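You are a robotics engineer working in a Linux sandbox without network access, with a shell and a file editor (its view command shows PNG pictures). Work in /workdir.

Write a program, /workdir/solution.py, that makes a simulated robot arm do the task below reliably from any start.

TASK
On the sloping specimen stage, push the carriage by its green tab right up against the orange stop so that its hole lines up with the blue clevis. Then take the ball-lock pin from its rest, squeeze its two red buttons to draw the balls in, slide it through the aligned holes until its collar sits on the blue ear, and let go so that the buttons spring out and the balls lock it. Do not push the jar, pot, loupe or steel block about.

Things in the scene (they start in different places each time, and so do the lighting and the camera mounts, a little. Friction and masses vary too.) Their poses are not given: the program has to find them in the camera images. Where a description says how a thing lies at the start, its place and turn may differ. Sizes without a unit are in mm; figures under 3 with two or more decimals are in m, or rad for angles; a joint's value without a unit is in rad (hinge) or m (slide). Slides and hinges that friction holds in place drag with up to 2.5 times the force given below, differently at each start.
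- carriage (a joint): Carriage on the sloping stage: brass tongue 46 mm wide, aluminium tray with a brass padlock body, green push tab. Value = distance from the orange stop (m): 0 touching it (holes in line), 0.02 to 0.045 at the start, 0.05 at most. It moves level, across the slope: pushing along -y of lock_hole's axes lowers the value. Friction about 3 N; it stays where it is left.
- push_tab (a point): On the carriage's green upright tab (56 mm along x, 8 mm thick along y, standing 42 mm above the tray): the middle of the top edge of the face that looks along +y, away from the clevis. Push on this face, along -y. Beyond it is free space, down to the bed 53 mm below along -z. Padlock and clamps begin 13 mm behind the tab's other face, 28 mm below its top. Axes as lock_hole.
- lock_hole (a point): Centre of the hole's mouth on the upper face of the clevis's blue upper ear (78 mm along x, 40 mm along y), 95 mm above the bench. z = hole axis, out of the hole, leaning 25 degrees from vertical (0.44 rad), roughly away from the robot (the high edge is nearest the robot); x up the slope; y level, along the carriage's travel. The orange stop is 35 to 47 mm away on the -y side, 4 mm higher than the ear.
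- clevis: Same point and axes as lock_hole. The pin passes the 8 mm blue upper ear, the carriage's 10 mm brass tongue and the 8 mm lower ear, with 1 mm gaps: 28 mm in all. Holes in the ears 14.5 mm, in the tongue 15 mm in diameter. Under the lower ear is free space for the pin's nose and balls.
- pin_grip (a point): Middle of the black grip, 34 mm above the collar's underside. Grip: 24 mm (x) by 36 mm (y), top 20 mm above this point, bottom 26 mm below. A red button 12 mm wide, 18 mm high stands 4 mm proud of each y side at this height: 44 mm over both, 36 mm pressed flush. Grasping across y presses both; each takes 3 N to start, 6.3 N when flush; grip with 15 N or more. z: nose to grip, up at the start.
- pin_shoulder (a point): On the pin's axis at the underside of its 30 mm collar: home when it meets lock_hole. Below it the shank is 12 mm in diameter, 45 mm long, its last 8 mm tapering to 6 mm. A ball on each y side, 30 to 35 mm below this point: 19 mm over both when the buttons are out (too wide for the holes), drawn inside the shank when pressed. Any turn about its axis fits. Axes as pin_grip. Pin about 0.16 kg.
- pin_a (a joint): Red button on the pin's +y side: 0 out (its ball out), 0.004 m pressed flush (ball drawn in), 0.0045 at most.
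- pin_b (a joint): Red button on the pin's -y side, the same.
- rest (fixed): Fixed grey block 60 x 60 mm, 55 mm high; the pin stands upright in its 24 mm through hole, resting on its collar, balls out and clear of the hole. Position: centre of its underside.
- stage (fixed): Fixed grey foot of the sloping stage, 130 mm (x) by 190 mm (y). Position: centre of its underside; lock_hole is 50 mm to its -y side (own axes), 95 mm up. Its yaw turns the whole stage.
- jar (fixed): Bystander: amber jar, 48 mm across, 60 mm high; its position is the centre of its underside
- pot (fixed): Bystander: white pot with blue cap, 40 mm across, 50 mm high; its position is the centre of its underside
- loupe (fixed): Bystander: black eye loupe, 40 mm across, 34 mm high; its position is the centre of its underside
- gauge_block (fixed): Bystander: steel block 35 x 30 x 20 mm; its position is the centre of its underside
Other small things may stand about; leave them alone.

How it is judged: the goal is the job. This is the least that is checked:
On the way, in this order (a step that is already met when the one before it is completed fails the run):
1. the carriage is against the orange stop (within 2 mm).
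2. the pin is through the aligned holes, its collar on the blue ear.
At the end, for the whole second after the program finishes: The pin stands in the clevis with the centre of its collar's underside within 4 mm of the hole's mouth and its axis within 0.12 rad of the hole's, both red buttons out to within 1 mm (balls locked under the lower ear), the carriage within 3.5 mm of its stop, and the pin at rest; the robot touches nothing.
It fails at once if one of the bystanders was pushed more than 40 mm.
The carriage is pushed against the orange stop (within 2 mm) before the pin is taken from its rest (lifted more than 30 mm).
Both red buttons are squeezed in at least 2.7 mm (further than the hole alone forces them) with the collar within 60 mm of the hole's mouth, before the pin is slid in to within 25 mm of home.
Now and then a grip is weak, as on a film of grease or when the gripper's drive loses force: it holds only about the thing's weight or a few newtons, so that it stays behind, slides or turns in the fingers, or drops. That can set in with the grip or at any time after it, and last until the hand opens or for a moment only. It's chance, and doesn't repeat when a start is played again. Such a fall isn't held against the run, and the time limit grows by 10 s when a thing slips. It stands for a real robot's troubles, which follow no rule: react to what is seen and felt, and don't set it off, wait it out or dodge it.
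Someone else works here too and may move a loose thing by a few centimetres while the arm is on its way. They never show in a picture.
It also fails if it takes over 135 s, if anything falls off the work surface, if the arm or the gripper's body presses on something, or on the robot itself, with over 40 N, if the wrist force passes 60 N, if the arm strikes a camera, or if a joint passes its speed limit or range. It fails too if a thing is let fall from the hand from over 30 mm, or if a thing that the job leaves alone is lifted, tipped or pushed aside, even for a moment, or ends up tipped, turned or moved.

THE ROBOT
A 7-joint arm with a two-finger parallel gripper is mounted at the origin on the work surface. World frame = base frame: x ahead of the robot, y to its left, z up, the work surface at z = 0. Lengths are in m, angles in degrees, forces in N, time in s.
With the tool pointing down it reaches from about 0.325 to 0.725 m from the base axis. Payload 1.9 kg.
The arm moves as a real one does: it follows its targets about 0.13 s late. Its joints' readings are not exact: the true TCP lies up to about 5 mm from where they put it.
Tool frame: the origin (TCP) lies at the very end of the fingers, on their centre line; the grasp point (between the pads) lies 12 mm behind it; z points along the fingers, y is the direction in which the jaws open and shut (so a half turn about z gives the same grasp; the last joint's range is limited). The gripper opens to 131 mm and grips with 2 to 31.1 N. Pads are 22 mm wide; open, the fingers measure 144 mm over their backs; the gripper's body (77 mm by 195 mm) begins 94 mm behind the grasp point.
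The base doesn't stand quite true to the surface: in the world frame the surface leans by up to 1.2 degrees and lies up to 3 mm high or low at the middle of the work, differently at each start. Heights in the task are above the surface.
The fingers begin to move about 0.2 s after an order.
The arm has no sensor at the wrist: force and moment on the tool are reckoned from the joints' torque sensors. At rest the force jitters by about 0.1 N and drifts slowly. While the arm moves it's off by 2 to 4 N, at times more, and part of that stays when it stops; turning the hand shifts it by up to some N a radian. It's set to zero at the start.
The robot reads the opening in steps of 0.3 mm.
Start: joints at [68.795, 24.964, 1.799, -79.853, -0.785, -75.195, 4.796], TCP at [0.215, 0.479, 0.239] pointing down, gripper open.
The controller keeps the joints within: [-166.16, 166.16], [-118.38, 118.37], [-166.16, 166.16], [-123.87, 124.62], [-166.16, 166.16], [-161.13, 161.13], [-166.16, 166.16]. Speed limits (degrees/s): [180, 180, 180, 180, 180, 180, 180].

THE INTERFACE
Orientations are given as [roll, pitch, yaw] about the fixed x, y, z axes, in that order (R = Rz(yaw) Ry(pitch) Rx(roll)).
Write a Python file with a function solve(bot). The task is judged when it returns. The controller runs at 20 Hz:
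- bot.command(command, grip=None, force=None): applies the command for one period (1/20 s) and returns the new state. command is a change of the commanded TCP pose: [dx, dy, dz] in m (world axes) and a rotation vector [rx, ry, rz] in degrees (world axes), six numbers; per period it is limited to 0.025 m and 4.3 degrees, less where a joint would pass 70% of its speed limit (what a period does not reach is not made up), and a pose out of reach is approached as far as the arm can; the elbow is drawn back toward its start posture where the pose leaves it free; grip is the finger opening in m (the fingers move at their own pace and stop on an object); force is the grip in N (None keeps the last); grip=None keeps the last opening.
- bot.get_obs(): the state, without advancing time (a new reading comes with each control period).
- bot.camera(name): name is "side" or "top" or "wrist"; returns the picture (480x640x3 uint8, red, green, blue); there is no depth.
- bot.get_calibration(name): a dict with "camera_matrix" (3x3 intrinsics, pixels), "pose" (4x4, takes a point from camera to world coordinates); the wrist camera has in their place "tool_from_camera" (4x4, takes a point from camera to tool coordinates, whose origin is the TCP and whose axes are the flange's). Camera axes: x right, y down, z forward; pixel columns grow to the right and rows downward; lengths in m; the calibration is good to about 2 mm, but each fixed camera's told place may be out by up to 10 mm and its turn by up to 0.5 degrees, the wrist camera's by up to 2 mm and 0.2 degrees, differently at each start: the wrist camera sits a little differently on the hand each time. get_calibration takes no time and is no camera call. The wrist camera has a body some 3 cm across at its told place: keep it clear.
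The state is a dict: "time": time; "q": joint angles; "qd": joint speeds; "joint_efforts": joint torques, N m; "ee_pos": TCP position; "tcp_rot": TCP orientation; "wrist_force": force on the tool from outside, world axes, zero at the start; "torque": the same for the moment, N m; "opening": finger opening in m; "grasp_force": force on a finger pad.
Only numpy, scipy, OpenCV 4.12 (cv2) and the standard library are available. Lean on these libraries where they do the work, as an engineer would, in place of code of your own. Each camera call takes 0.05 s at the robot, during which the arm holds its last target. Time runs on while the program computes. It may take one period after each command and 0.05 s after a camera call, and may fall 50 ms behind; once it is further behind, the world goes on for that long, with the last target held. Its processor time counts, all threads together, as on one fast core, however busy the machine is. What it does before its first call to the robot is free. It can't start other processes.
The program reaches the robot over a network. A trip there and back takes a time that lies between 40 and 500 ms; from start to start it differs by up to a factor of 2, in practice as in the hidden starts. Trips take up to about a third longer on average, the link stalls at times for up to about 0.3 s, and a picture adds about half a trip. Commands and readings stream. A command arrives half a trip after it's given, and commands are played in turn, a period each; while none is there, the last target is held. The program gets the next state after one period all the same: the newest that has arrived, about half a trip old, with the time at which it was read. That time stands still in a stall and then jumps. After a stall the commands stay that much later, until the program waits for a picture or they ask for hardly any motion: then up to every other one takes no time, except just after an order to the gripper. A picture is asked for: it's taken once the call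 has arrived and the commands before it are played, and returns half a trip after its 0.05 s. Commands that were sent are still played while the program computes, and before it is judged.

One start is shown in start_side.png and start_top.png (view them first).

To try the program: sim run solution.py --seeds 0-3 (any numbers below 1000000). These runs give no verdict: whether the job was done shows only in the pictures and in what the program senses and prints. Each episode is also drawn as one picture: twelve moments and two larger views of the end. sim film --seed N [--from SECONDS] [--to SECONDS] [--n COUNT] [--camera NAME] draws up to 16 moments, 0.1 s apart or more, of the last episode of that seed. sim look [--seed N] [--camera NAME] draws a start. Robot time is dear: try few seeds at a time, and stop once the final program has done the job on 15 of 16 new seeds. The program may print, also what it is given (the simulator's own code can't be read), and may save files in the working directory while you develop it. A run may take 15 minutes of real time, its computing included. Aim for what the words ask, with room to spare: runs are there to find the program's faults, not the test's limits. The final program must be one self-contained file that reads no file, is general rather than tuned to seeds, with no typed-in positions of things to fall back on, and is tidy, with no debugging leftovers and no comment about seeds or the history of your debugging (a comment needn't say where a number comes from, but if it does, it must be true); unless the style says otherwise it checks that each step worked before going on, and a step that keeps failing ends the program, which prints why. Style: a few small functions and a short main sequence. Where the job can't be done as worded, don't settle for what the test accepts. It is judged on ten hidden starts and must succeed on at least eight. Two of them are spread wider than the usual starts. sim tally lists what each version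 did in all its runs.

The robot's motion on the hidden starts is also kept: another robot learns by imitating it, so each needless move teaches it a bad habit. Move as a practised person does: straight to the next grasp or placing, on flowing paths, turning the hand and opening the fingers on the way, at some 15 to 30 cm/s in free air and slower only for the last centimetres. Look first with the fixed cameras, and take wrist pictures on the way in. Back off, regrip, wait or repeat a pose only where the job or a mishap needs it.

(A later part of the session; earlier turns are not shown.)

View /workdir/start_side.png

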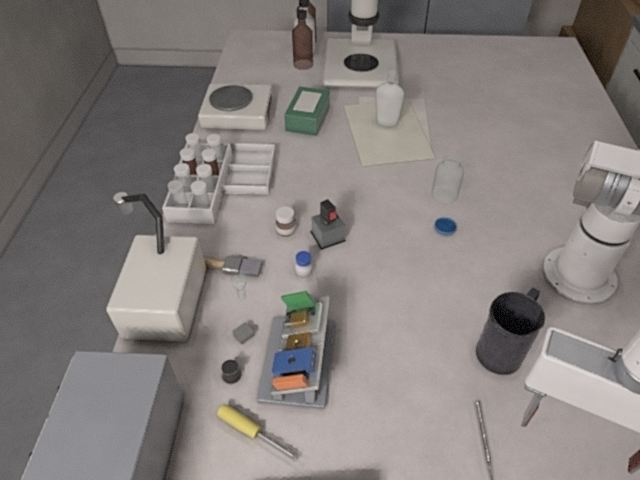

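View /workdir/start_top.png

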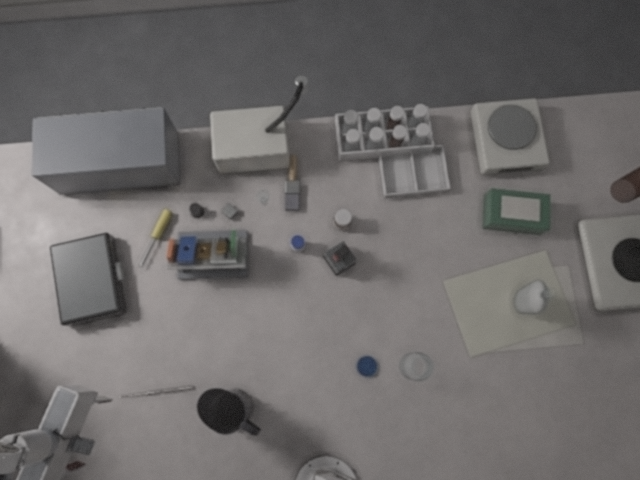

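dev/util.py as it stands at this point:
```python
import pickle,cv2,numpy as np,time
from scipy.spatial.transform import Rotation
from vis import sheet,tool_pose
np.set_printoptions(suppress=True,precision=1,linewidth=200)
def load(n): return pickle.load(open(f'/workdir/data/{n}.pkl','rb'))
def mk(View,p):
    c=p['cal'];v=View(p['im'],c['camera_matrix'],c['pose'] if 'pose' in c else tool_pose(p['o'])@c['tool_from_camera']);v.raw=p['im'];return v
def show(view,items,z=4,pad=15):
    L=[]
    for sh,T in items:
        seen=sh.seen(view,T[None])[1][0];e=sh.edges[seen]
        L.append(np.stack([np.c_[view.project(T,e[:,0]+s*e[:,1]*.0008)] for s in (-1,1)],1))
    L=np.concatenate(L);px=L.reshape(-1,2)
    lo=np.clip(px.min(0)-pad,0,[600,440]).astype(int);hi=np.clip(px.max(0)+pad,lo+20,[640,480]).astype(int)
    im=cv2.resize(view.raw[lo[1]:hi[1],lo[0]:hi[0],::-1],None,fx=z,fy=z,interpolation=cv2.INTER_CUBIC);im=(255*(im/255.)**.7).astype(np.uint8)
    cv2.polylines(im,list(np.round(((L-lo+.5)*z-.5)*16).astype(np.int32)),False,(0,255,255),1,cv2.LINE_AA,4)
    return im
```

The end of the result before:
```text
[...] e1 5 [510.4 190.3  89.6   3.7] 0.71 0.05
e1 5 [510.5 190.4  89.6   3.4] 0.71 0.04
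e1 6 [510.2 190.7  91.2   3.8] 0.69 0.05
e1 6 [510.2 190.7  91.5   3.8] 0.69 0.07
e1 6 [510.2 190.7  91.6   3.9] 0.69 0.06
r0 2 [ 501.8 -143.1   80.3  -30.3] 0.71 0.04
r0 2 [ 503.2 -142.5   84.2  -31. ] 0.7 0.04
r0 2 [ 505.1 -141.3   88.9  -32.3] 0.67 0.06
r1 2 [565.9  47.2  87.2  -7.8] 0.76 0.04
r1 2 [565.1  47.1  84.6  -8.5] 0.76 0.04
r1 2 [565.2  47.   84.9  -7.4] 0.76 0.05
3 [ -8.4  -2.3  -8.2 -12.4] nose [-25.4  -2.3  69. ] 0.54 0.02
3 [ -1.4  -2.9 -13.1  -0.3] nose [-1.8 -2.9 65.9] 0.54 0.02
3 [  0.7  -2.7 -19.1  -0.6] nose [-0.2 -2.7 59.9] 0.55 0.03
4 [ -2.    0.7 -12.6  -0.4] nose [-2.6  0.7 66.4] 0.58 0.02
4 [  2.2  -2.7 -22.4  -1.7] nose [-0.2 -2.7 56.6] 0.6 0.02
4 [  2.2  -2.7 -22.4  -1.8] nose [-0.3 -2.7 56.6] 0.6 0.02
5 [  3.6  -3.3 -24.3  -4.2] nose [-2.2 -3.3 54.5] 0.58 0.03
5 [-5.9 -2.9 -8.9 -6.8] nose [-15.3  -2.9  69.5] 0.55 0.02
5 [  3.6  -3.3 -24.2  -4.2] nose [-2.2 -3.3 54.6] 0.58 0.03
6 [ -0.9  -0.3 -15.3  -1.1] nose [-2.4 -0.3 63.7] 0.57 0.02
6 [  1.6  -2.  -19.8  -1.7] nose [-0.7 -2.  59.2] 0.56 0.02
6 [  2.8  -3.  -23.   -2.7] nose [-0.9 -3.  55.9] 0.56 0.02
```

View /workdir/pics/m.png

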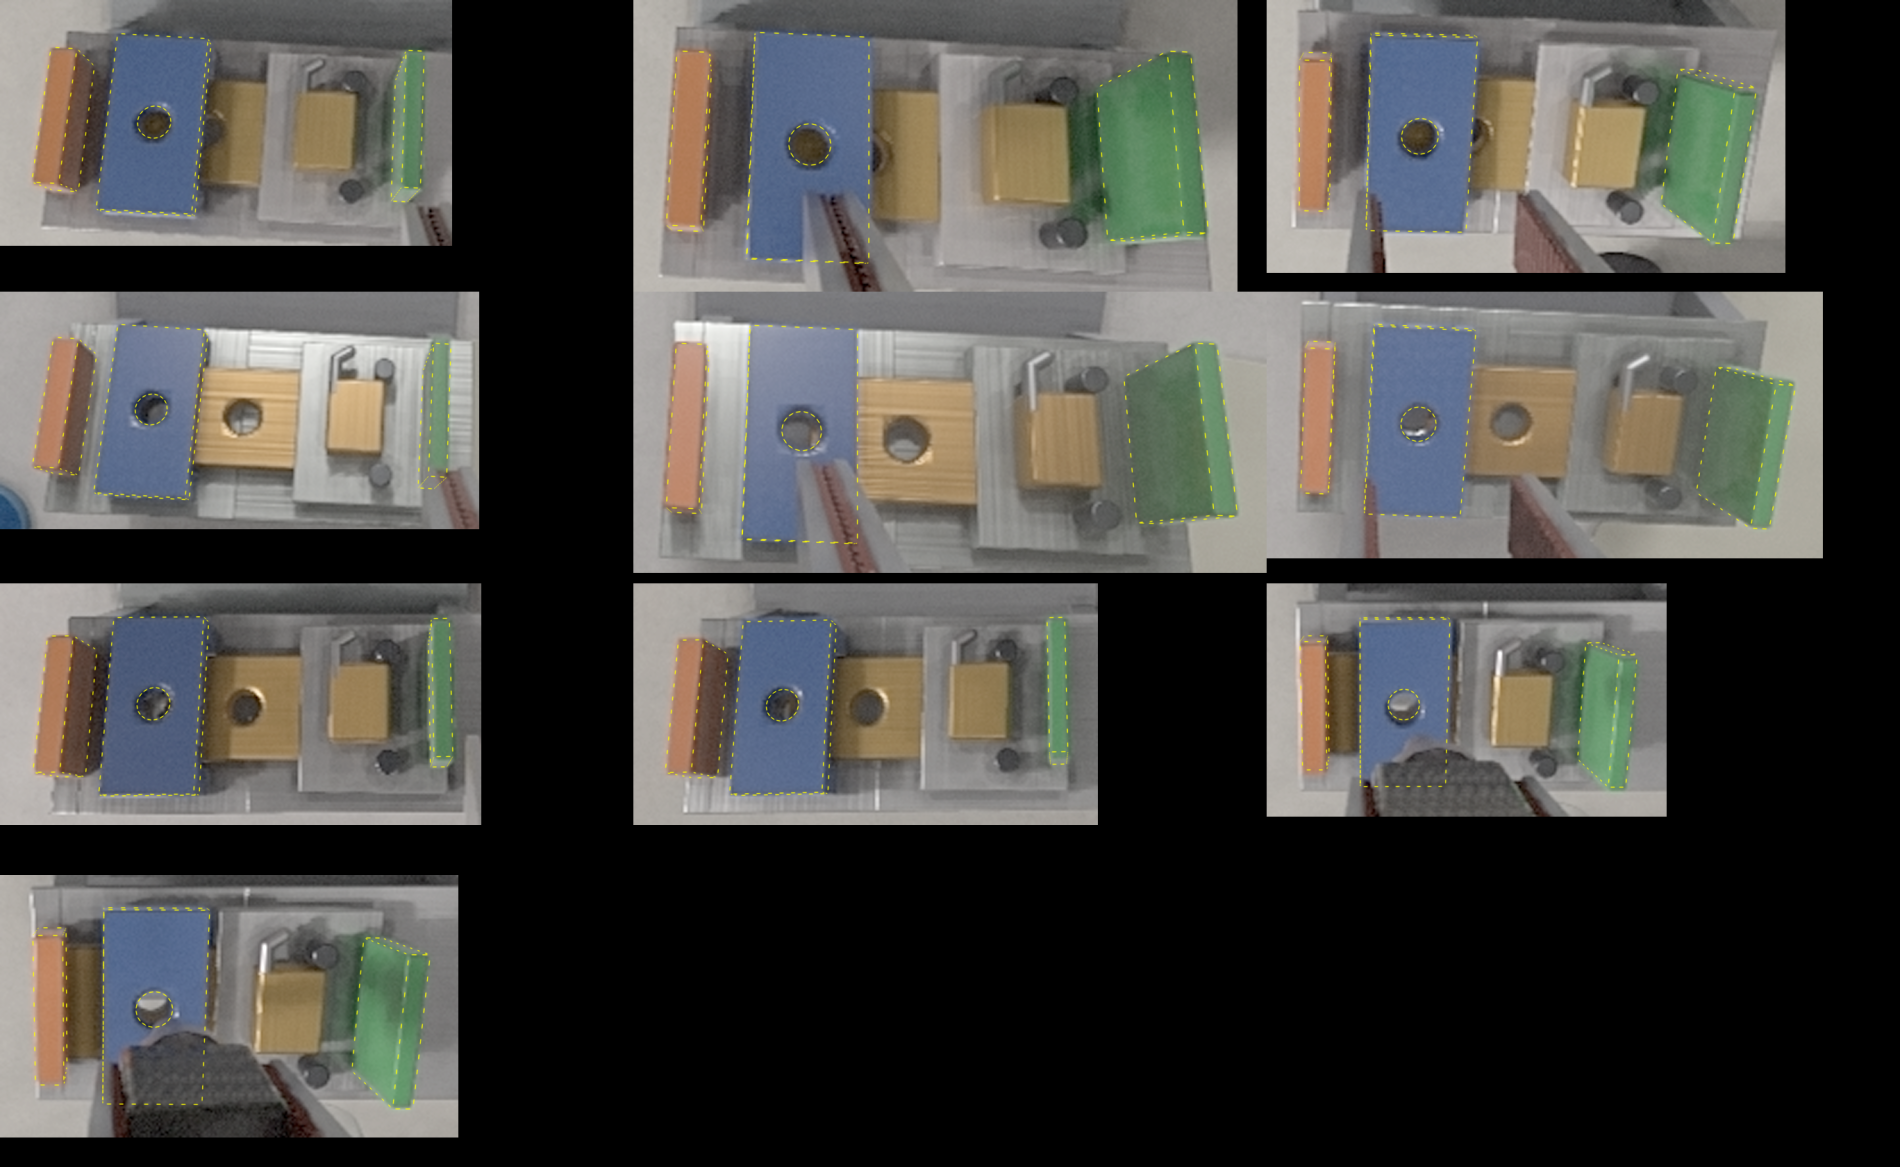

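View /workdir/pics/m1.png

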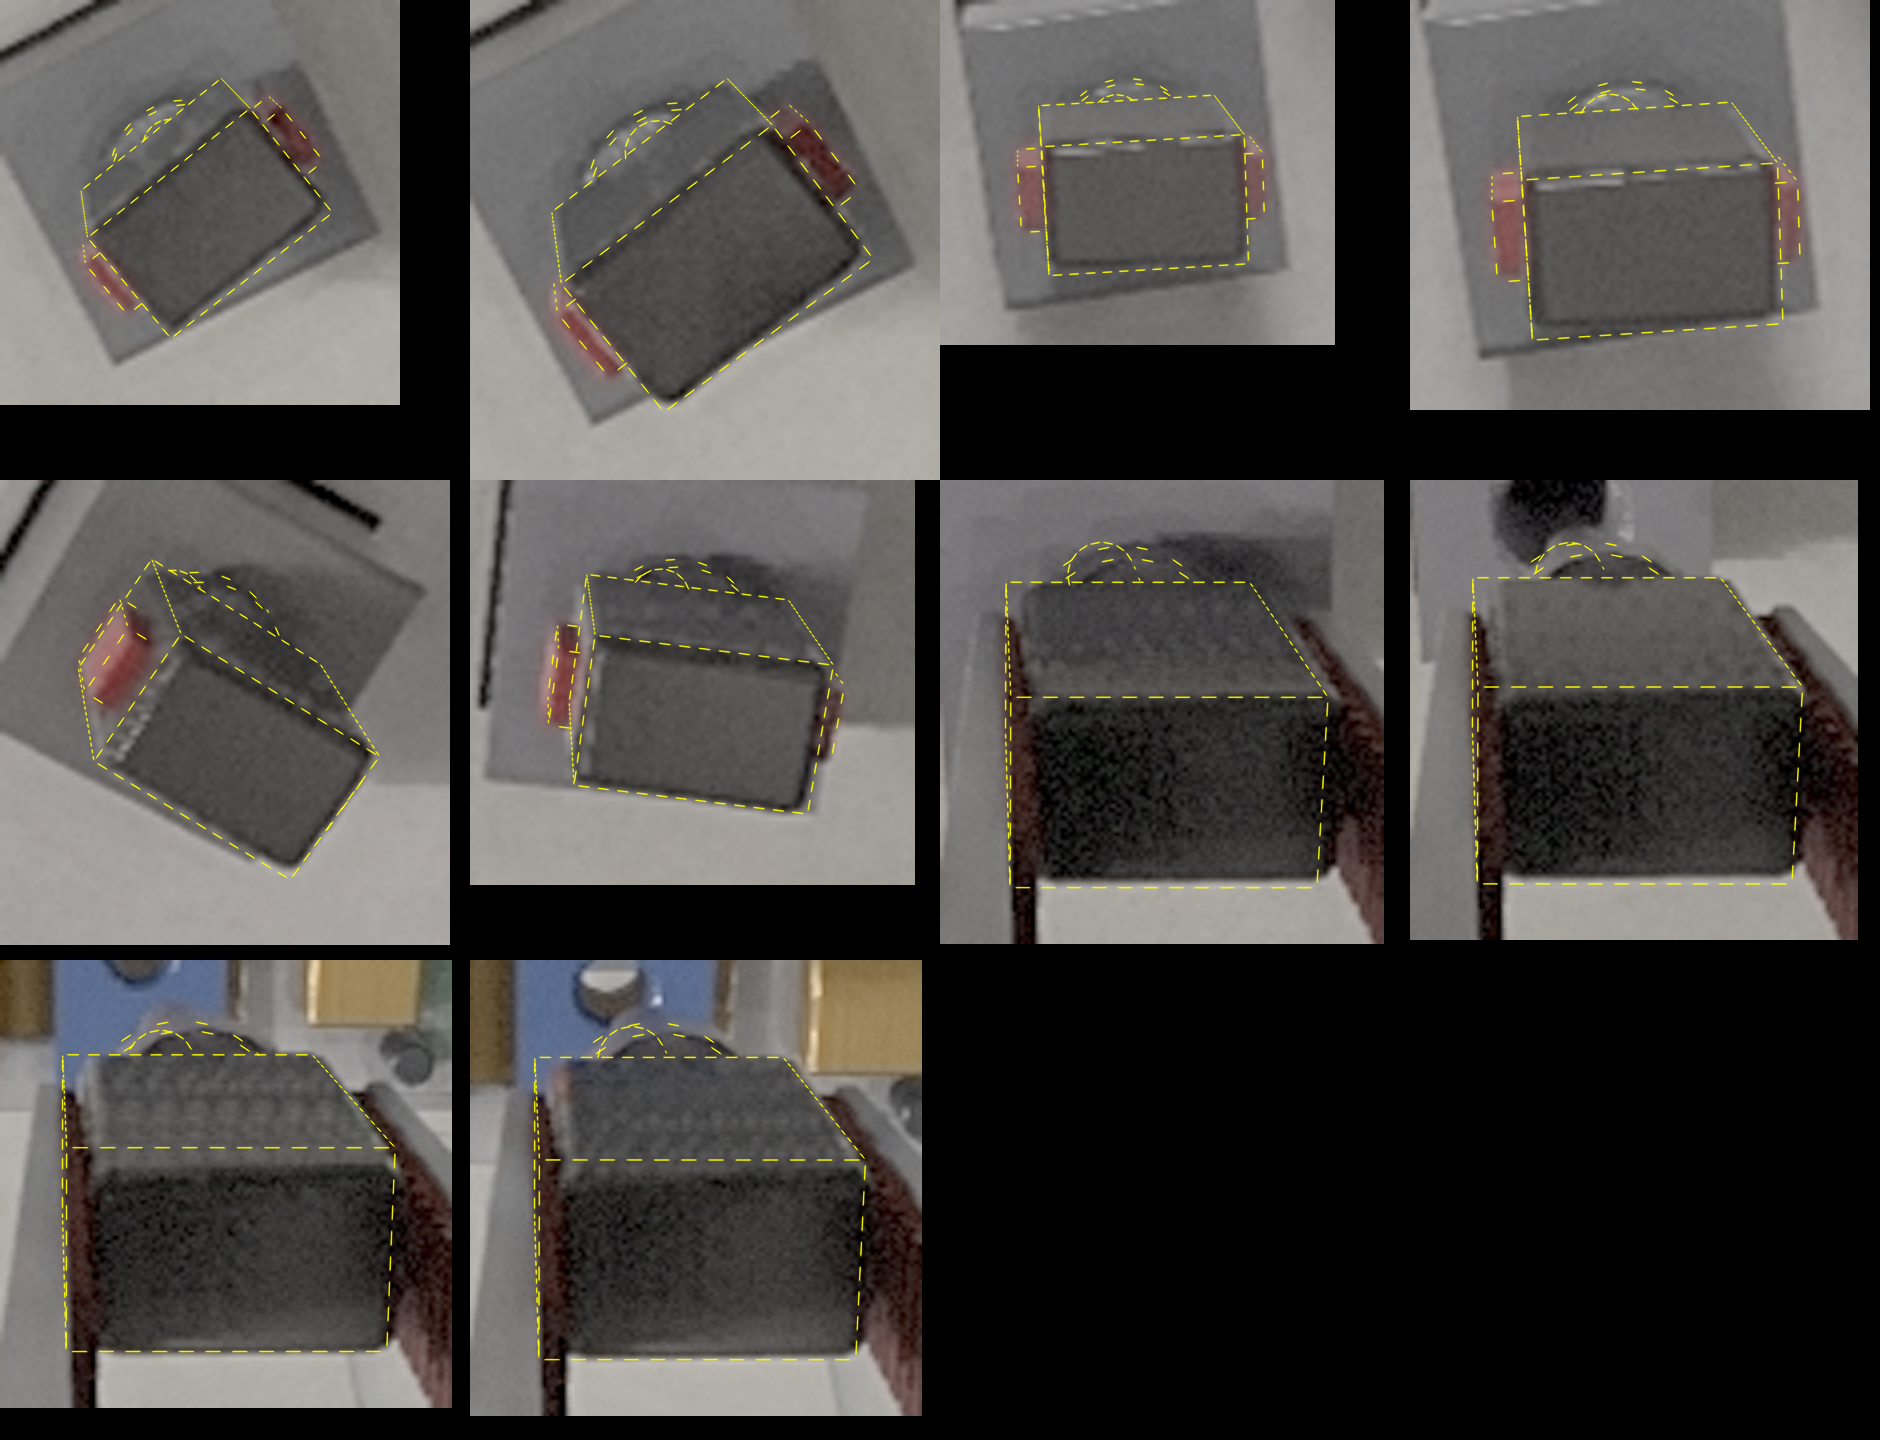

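```bash
cd /workdir/dev; cat > kin.py <<'E'
from util import *
from scipy.optimize import least_squares
Rot=Rotation
S=[1,1,1,-1,1,-1,1]
def fk(q,L,all=False):
    T=np.eye(4);P=[]
    for i,ax in enumerate('zyzyzyz'):
        A=np.eye(4);A[:3,:3]=Rot.from_euler(ax,q[i]*S[i],degrees=True).as_matrix();A[2,3]={1:L[0],3:L[1],5:L[2]}.get(i,0);A[0,3]={3:L[4],4:L[5],6:L[6],1:L[7]}.get(i,0);T=T@A;P.append(T[:3,3])
    T=T@np.array([[-1,0,0,0],[0,-1,0,0],[0,0,1,L[3]],[0,0,0,1]])
    return (T,P) if all else T
if __name__=='__main__':
    np.set_printoptions(precision=4)
    O=[o for k in ('e0','e1','r0','r1') for _,_,o in load(k)['log'][::10]]
    r=least_squares(lambda L:np.concatenate([fk(o['q'],L)[:3,3]-o['ee_pos'] for o in O]),[.3,.4,.4,.3,0,0,0,0]);print(r.x,np.abs(r.fun).max())
    np.save('L.npy',r.x)
E
python3 kin.py
```

```text
[ 0.2391  0.4619  0.3946  0.3185 -0.0309  0.0022 -0.0982 -0.1337] 0.04954869139845272
```

```bash
cd /workdir/dev; cat > kin.py <<'E'
from util import *
from scipy.optimize import least_squares
Rot=Rotation
S=[1,1,1,-1,1,-1,1]
def rots(q):
    R=[np.eye(3)]
    for i,ax in enumerate('zyzyzyz'): R.append(R[-1]@Rot.from_euler(ax,q[i]*S[i],degrees=True).as_matrix())
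    return R
def fk(q,L):
    R=rots(q);T=np.eye(4);T[:3,3]=np.hstack(R)@L;T[:3,:3]=R[-1]@np.diag([-1,-1,1.]);return T
if __name__=='__main__':
    np.set_printoptions(precision=4)
    O=[o for k in ('e0','e1','r0','r1') for _,_,o in load(k)['log'][::3]]
    A=np.vstack([np.hstack(rots(o['q'])) for o in O]);b=np.concatenate([o['ee_pos'] for o in O])
    L=np.linalg.lstsq(A,b,rcond=1e-7)[0];print(L.reshape(-1,3),np.abs(A@L-b).max())
    print(max(np.abs(fk(o['q'],L)[:3,:3]-tool_pose(o)[:3,:3]).max() for o in O))
    np.save('L.npy',L)
E
python3 kin.py
```

```text
[[ 0.      0.      0.1409]
 [ 0.      0.0415  0.1409]
 [ 0.      0.0415  0.2131]
 [-0.     -0.0372  0.2131]
 [ 0.     -0.0372  0.1763]
 [-0.     -0.0233  0.1763]
 [-0.     -0.0233  0.1693]
 [-0.     -0.      0.1693]] 1.6653345369377348e-15
9.992007221626409e-16
```

```bash
cd /workdir/dev; python3 - <<'E'
from util import *
for k,a,b,i0 in ((0,44,116,44),(1,69,135,69)):
    d=load(f'r{k}');C=np.cumsum([l[0][:3] for l in d['log']],0);C=C-C[i0-1]+d['pics'][1]['o']['ee_pos']
    t=np.array([l[2]['time'] for l in d['log']])
    for i in range(a,b,2):
        o=d['log'][i][2];print(i,o['time'],C[i]*1e3,o['ee_pos']*1e3,(o['ee_pos']-C[i-14])*1e3,o['wrist_force'])
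E
```

```text
44 3.3167 [469.5 166.6 213.6] [469.5 166.5 213.7] [ 43.6 -53.7  -4.3] [-1.1 -2.1  0.7]
46 3.425 [469.3 166.4 211.9] [469.6 166.4 213.7] [ 27.9 -34.4  -2.8] [-0.1 -2.1  0.4]
48 3.5 [468.7 165.5 205.8] [469.6 166.3 213.7] [ 14.  -17.3  -1.4] [-0.3 -2.5  0.7]
50 3.5667 [467.5 164.  194.7] [469.6 166.3 213.7] [ 4.6 -5.9 -0.5] [-0.4 -2.2  0.9]
52 3.7083 [466.  162.1 180.5] [469.7 166.3 213.6] [ 0.8 -1.1 -0.2] [-0.5 -2.3  1.1]
54 3.8083 [464.5 160.1 165.7] [469.7 166.1 212.6] [ 0.2 -0.5 -1.1] [-2.1 -1.1  2.6]
56 3.925 [462.9 158.1 150.9] [469.4 165.6 208.3] [-0.2 -1.1 -5.4] [-1.6 -1.6  1.8]
58 4.025 [461.4 156.2 136.5] [468.7 164.4 200.4] [ -0.8  -2.2 -13.2] [-1.1 -2.3 -0.1]
60 4.1083 [460.4 155.5 124.4] [467.4 162.7 189.5] [ -2.   -3.6 -22.3] [-1.4 -1.8  2.3]
62 4.2 [460.4 156.9 117.1] [465.9 160.8 176.5] [ -2.7  -4.7 -29.3] [-3.   0.6  1.7]
64 4.3167 [461.3 160.5 114.4] [464.2 158.5 159.4] [ -3.4  -5.5 -35.3] [-0.5 -1.5  0.2]
66 4.425 [462.6 165.1 114. ] [462.5 156.4 143.5] [ -3.5  -5.7 -36.9] [-2.5 -1.2  1. ]
68 4.525 [464.  169.9 114. ] [461.1 155.  130.3] [ -3.4  -5.1 -35.4] [-2.1 -2.   1.5]
70 4.6167 [465.5 174.7 114. ] [460.3 155.2 121.8] [ -2.6  -2.9 -29.1] [-0.6 -1.4  0.2]
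72 4.7083 [466.9 179.5 114. ] [460.8 157.4 117.1] [ -0.6   1.1 -19.3] [ 0.1 -2.4  0.7]
74 4.8167 [468.3 184.3 114. ] [461.1 161.2 114.4] [  0.7   5.7 -10.1] [-0.6 -1.6  0.9]
76 4.8833 [469.6 188.8 114. ] [462.6 163.6 114.1] [ 2.2  6.7 -3. ] [ 0.3 -3.1  1. ]
78 4.9833 [470.7 192.3 114. ] [463.2 164.8 114.1] [ 1.9  4.3 -0.3] [-3.2 -6.   1.7]
80 5.1167 [471.3 194.4 114. ] [465.5 172.7 114.2] [2.9 7.6 0.1] [-4.4 -5.7  1.6]
82 5.225 [471.6 195.3 114. ] [467.4 179.1 114.2] [3.4 9.2 0.2] [-3.9 -6.8  3.2]
84 5.3083 [471.8 195.9 114. ] [468.7 183.4 114.3] [3.2 8.7 0.2] [-3.4 -5.9  3.4]
86 5.4167 [471.9 196.5 114. ] [470.2 188.6 114.3] [3.3 9.2 0.3] [-3.9 -4.7  5.3]
88 5.5083 [472.1 197.1 114. ] [471.1 191.4 114.3] [2.8 7.2 0.3] [-4.1 -6.3  3.6]
90 5.6167 [472.3 197.7 114. ] [471.7 193.8 114.2] [2.1 5.  0.1] [-2.9 -6.2  3.9]
92 5.7167 [472.4 198.2 114. ] [472.2 195.2 114.2] [1.5 2.9 0.2] [-2.1 -6.9  4.7]
94 5.8167 [472.6 198.8 114. ] [472.2 195.5 114. ] [ 0.9  1.1 -0. ] [-2.6 -6.9  5.3]
96 5.8917 [472.8 199.4 114. ] [472.3 195.8 113.7] [ 0.7  0.5 -0.3] [-2.5 -6.4  5.1]
98 6.0167 [473. 200. 114.] [472.4 196.5 113.5] [ 0.7  0.6 -0.5] [-2.4 -5.6  4.2]
100 6.1 [473.1 200.5 114. ] [472.5 196.9 113.4] [ 0.6  0.4 -0.6] [-1.8 -5.   3.2]
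102 6.2167 [473.3 201.1 114. ] [472.7 197.5 113.4] [ 0.6  0.5 -0.6] [-0.7 -6.1  3. ]
104 6.3167 [473.5 201.7 114. ] [472.8 198.1 113.5] [ 0.6  0.4 -0.5] [ 0.8 -7.9  1.5]
106 6.425 [473.6 202.3 114. ] [473.  198.7 113.5] [ 0.6  0.5 -0.5] [-0.3 -6.8  0.8]
108 6.5167 [473.8 202.8 114. ] [473.2 199.3 113.5] [ 0.5  0.5 -0.5] [-2.3 -7.7 -0.1]
110 6.6167 [474.  203.4 114. ] [473.3 199.9 113.5] [ 0.5  0.5 -0.4] [-2.1 -6.6 -0.7]
112 6.7167 [474.1 204.  114. ] [473.4 200.2 113.6] [ 0.4  0.2 -0.4] [-1.  -7.1 -1.2]
114 6.825 [474.3 204.6 114. ] [473.4 200.2 113.6] [ 0.3 -0.4 -0.4] [-0.6 -7.8 -0.7]
69 4.6833 [ 473.8 -271.1  211.7] [ 473.7 -271.1  211.7] [ 23.8 -69.3  -2.6] [-1.3 -1.1 -1.4]
71 4.7917 [ 473.8 -271.2  209.9] [ 473.7 -271.3  211.6] [ 14.8 -43.5  -1.7] [-1.3 -0.7 -0.9]
73 4.8917 [ 473.8 -271.4  203.7] [ 473.6 -271.4  211.6] [  7.  -21.1  -0.9] [-1.6  0.  -0.7]
75 4.9917 [ 473.9 -271.9  192.4] [ 473.6 -271.5  211.6] [ 2.1 -6.9 -0.4] [-2.  -0.2 -1.5]
77 5.1 [ 474.  -272.4  178. ] [ 473.6 -271.6  211.6] [ 0.1 -1.3 -0.2] [-1.  -0.6 -1.3]
79 5.1667 [ 474.1 -273.   163. ] [ 473.6 -271.5  211.5] [-0.1 -0.4 -0.3] [-0.8 -0.1 -2.3]
81 5.2417 [ 474.2 -273.6  148.1] [ 473.7 -271.7  210.9] [-0.1 -0.6 -0.9] [-0.4  0.8 -1.8]
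83 5.3833 [ 474.3 -274.2  133.2] [ 473.8 -272.   205.2] [ 0.  -0.9 -6.4] [ 0.3 -3.4 -0.5]
85 5.5083 [ 474.4 -274.1  119.9] [ 473.9 -272.5  194. ] [  0.1  -1.3 -15.9] [ 0.5 -0.8 -2.2]
87 5.6083 [ 474.3 -272.5  111. ] [ 474.1 -272.9  181. ] [  0.2  -1.5 -22.7] [ 0.7 -3.  -1.3]
89 5.6833 [ 474.1 -268.9  107.2] [ 473.9 -273.2  169.8] [  0.   -1.3 -22.6] [-0.5 -3.  -1.1]
91 5.7583 [ 473.9 -264.2  106.5] [ 474.  -273.6  158.6] [ -0.   -1.2 -19.4] [ 0.6 -1.9 -0.5]
93 5.8917 [ 473.6 -259.2  106.5] [ 473.8 -274.1  140.5] [ -0.3  -1.1 -22.6] [-0.4 -0.3 -0.2]
95 6.0 [ 473.3 -254.2  106.5] [ 474.3 -274.9  127.1] [  0.1  -1.3 -20.9] [ 0.  -0.8 -1.5]
97 6.1 [ 473.  -249.2  106.5] [ 473.7 -273.6  115.5] [ -0.6   0.5 -17.7] [ 0.7 -2.2 -1.6]
99 6.1917 [ 472.7 -244.2  106.5] [ 473.6 -271.4  109.5] [ -0.7   2.7 -10.4] [ 1.1 -2.  -0.8]
101 6.3083 [ 472.5 -239.7  106.5] [ 473.1 -267.4  106.4] [-1.2  5.1 -4.6] [ 0.7 -2.2 -0.9]
103 6.4083 [ 472.3 -236.5  106.5] [ 473.4 -262.2  106.3] [-0.7  6.7 -0.8] [-0.3 -2.8 -0.4]
105 6.4917 [ 472.2 -234.8  106.5] [ 473.4 -262.1  106.6] [-0.4  2.   0.1] [ 1.2 -8.4 -5.4]
107 6.5917 [ 472.1 -234.1  106.5] [ 473.3 -259.6  106.7] [-0.2 -0.4  0.2] [  3.4 -10.2  -7.3]
109 6.7083 [ 472.1 -233.5  106.5] [ 473.  -253.1  106.6] [-0.3  1.1  0.1] [ 2.6 -9.8 -7.7]
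111 6.7667 [ 472.1 -232.9  106.5] [ 472.9 -250.4  106.7] [-0.1 -1.3  0.1] [  2.8 -10.7  -7.5]
113 6.875 [ 472.  -232.3  106.5] [ 472.6 -245.6  106.6] [-0.1 -1.4  0.1] [  2.5 -10.4  -8.1]
115 6.9833 [ 472.  -231.7  106.5] [ 472.5 -242.5  106.7] [-0.  -2.7  0.2] [  2.5 -11.   -7.3]
117 7.0833 [ 472.  -231.1  106.5] [ 472.4 -241.   106.7] [ 0.1 -4.4  0.2] [  1.9 -11.8  -7.1]
119 7.2 [ 471.9 -230.5  106.5] [ 472.3 -239.5  106.7] [ 0.1 -4.7  0.1] [  3.  -10.3  -7.2]
121 7.2833 [ 471.9 -229.9  106.5] [ 472.3 -239.1  106.6] [ 0.1 -5.   0.1] [  2.6 -11.2  -7.8]
123 7.4 [ 471.9 -229.3  106.5] [ 472.2 -238.3  106.6] [ 0.1 -4.9  0.1] [  1.6 -10.4  -8.1]
125 7.4917 [ 471.8 -228.7  106.5] [ 472.2 -237.8  106.6] [ 0.1 -4.9  0.1] [  1.3 -11.3  -9.1]
127 7.5833 [ 471.8 -228.1  106.5] [ 472.2 -237.2  106.6] [ 0.2 -5.   0.1] [  2.4 -11.7  -8.3]
129 7.6667 [ 471.8 -227.5  106.5] [ 472.2 -236.7  106.6] [ 0.2 -5.1  0.1] [  3.  -10.1  -7.2]
131 7.7417 [ 471.7 -226.9  106.5] [ 472.1 -236.3  106.6] [ 0.2 -5.2  0.1] [  2.4 -10.6  -8.1]
133 7.8917 [ 471.7 -226.3  106.5] [ 472.1 -235.4  106.6] [ 0.2 -5.   0.1] [  2.4 -10.5  -8.5]
```

```bash
cd /workdir/dev; python3 - <<'E'
from util import *
np.set_printoptions(precision=2)
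for k,I in ((0,(76,90,110,120,130,140,150,160,170)),(1,(101,115,140,160,170,180,190))):
    d=load(f'r{k}')
    for i in I:
        o=d['log'][i][2];print(i,o['ee_pos']*1e3,o['tcp_rot'],o['q'],o['wrist_force'],o['torque'],o['joint_efforts'])
E
```

```text
76 [462.63 163.63 114.09] [179.99  -0.02 -16.64] [ 31.13  31.02 -10.35 -94.37   6.45 -55.19  35.18] [ 0.3  -3.11  1.02] [0.01 0.03 0.1 ] [  2.59 -23.38  -0.62   8.46  -0.32  -0.22   0.11]
90 [471.75 193.78 114.16] [180.    -0.09 -16.54] [ 31.75  32.31  -7.52 -91.49   4.74 -56.45  39.3 ] [-2.91 -6.21  3.94] [-0.68  0.15 -0.04] [  0.86 -23.31   0.87   9.36   0.23   0.86   0.04]
110 [473.32 199.86 113.55] [179.97  -0.02 -16.6 ] [ 30.72  32.2   -5.24 -91.32   3.29 -56.64  41.06] [-2.06 -6.58 -0.65] [-0.73 -0.35 -0.12] [  1.49 -28.66   1.26  10.27   0.22   0.37  -0.09]
120 [473.37 200.14 113.55] [179.7    0.05 -16.63] [ 30.32  32.17  -4.48 -91.26   2.63 -56.92  41.71] [-2.02 -9.31  0.09] [-1.27 -0.11 -0.02] [  2.76 -28.7    2.6   10.85   0.85   0.85   0.05]
130 [473.33 200.11 113.55] [179.39   0.14 -16.68] [ 29.98  32.17  -3.82 -91.17   2.   -57.25  42.33] [ -3.97 -10.9    1.28] [-1.82  0.1  -0.07] [  3.14 -27.64   3.46  11.77   1.14   1.66  -0.1 ]
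140 [473.29 200.06 113.59] [179.12   0.2  -16.74] [ 29.73  32.18  -3.31 -91.09   1.5  -57.54  42.84] [ -4.36 -13.22   0.93] [-2.28  0.3  -0.01] [  4.08 -25.73   4.42  12.68   1.54   2.16   0.03]
150 [473.24 200.   113.6 ] [178.8    0.29 -16.79] [ 29.51  32.23  -2.83 -90.94   0.99 -57.91  43.36] [ -5.07 -16.61   1.06] [-2.7   0.57  0.1 ] [  5.38 -25.65   5.86  13.62   2.02   2.93   0.08]
160 [473.18 199.96 113.58] [178.51   0.37 -16.84] [ 29.34  32.3   -2.44 -90.79   0.58 -58.24  43.79] [ -5.55 -18.56   2.72] [-3.11  0.87  0.18] [  6.13 -25.82   6.85  14.15   2.44   3.45   0.22]
170 [473.18 199.93 113.54] [178.45   0.42 -16.84] [ 29.14  32.28  -2.14 -90.79   0.38 -58.33  43.94] [ -7.22 -19.63   4.74] [-3.15  1.06  0.15] [  6.45 -27.94   7.18  12.98   2.47   3.95   0.15]
101 [ 473.12 -267.41  106.39] [-180.      0.08    3.17] [-19.56  37.31  -9.35 -84.53   6.57 -58.77 -33.62] [ 0.65 -2.17 -0.88] [-0.17 -0.01 -0.07] [  2.37 -33.17  -1.84   6.78  -0.58  -0.17  -0.01]
115 [ 472.46 -242.46  106.67] [179.41  -0.18   3.2 ] [-17.65  35.08  -7.84 -88.18   4.86 -56.66 -29.93] [  2.54 -11.    -7.28] [-1.81 -0.46 -0.1 ] [  5.03 -32.62   1.2    6.     1.18  -1.97  -0.05]
140 [ 471.96 -233.23  106.62] [179.42  -0.16   3.24] [-18.45  33.83  -5.11 -89.84   2.88 -56.08 -27.54] [  2.11 -10.82  -9.05] [-1.78 -0.37 -0.1 ] [  3.42 -33.6    1.42   6.72   1.11  -1.65  -0.08]
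160 [ 471.67 -227.43  106.63] [179.39  -0.17   3.25] [-18.76  33.13  -3.71 -90.81   1.88 -55.71 -26.17] [  1.09 -10.71  -8.36] [-1.85 -0.38 -0.08] [  3.46 -32.76   1.96   6.74   1.28  -1.52   0.  ]
170 [ 471.68 -227.47  106.7 ] [179.13  -0.25   3.21] [-18.88  32.9   -3.33 -91.18   1.36 -55.38 -25.64] [  2.59 -13.42 -10.56] [-2.45 -0.62 -0.06] [  4.52 -33.49   2.72   6.18   1.77  -2.18  -0.06]
180 [ 471.73 -227.5   106.8 ] [178.84  -0.34   3.18] [-18.95  32.67  -3.   -91.55   0.86 -55.02 -25.12] [  3.78 -17.12 -13.24] [-3.18 -0.87 -0.05] [  6.07 -34.47   3.93   5.7    2.54  -2.91  -0.02]
190 [ 471.75 -227.54  106.88] [178.59  -0.42   3.14] [-18.99  32.49  -2.74 -91.87   0.44 -54.71 -24.68] [  4.42 -19.64 -16.28] [-3.74 -1.   -0.02] [  6.87 -35.69   4.63   5.86   2.99  -3.32  -0.  ]
```

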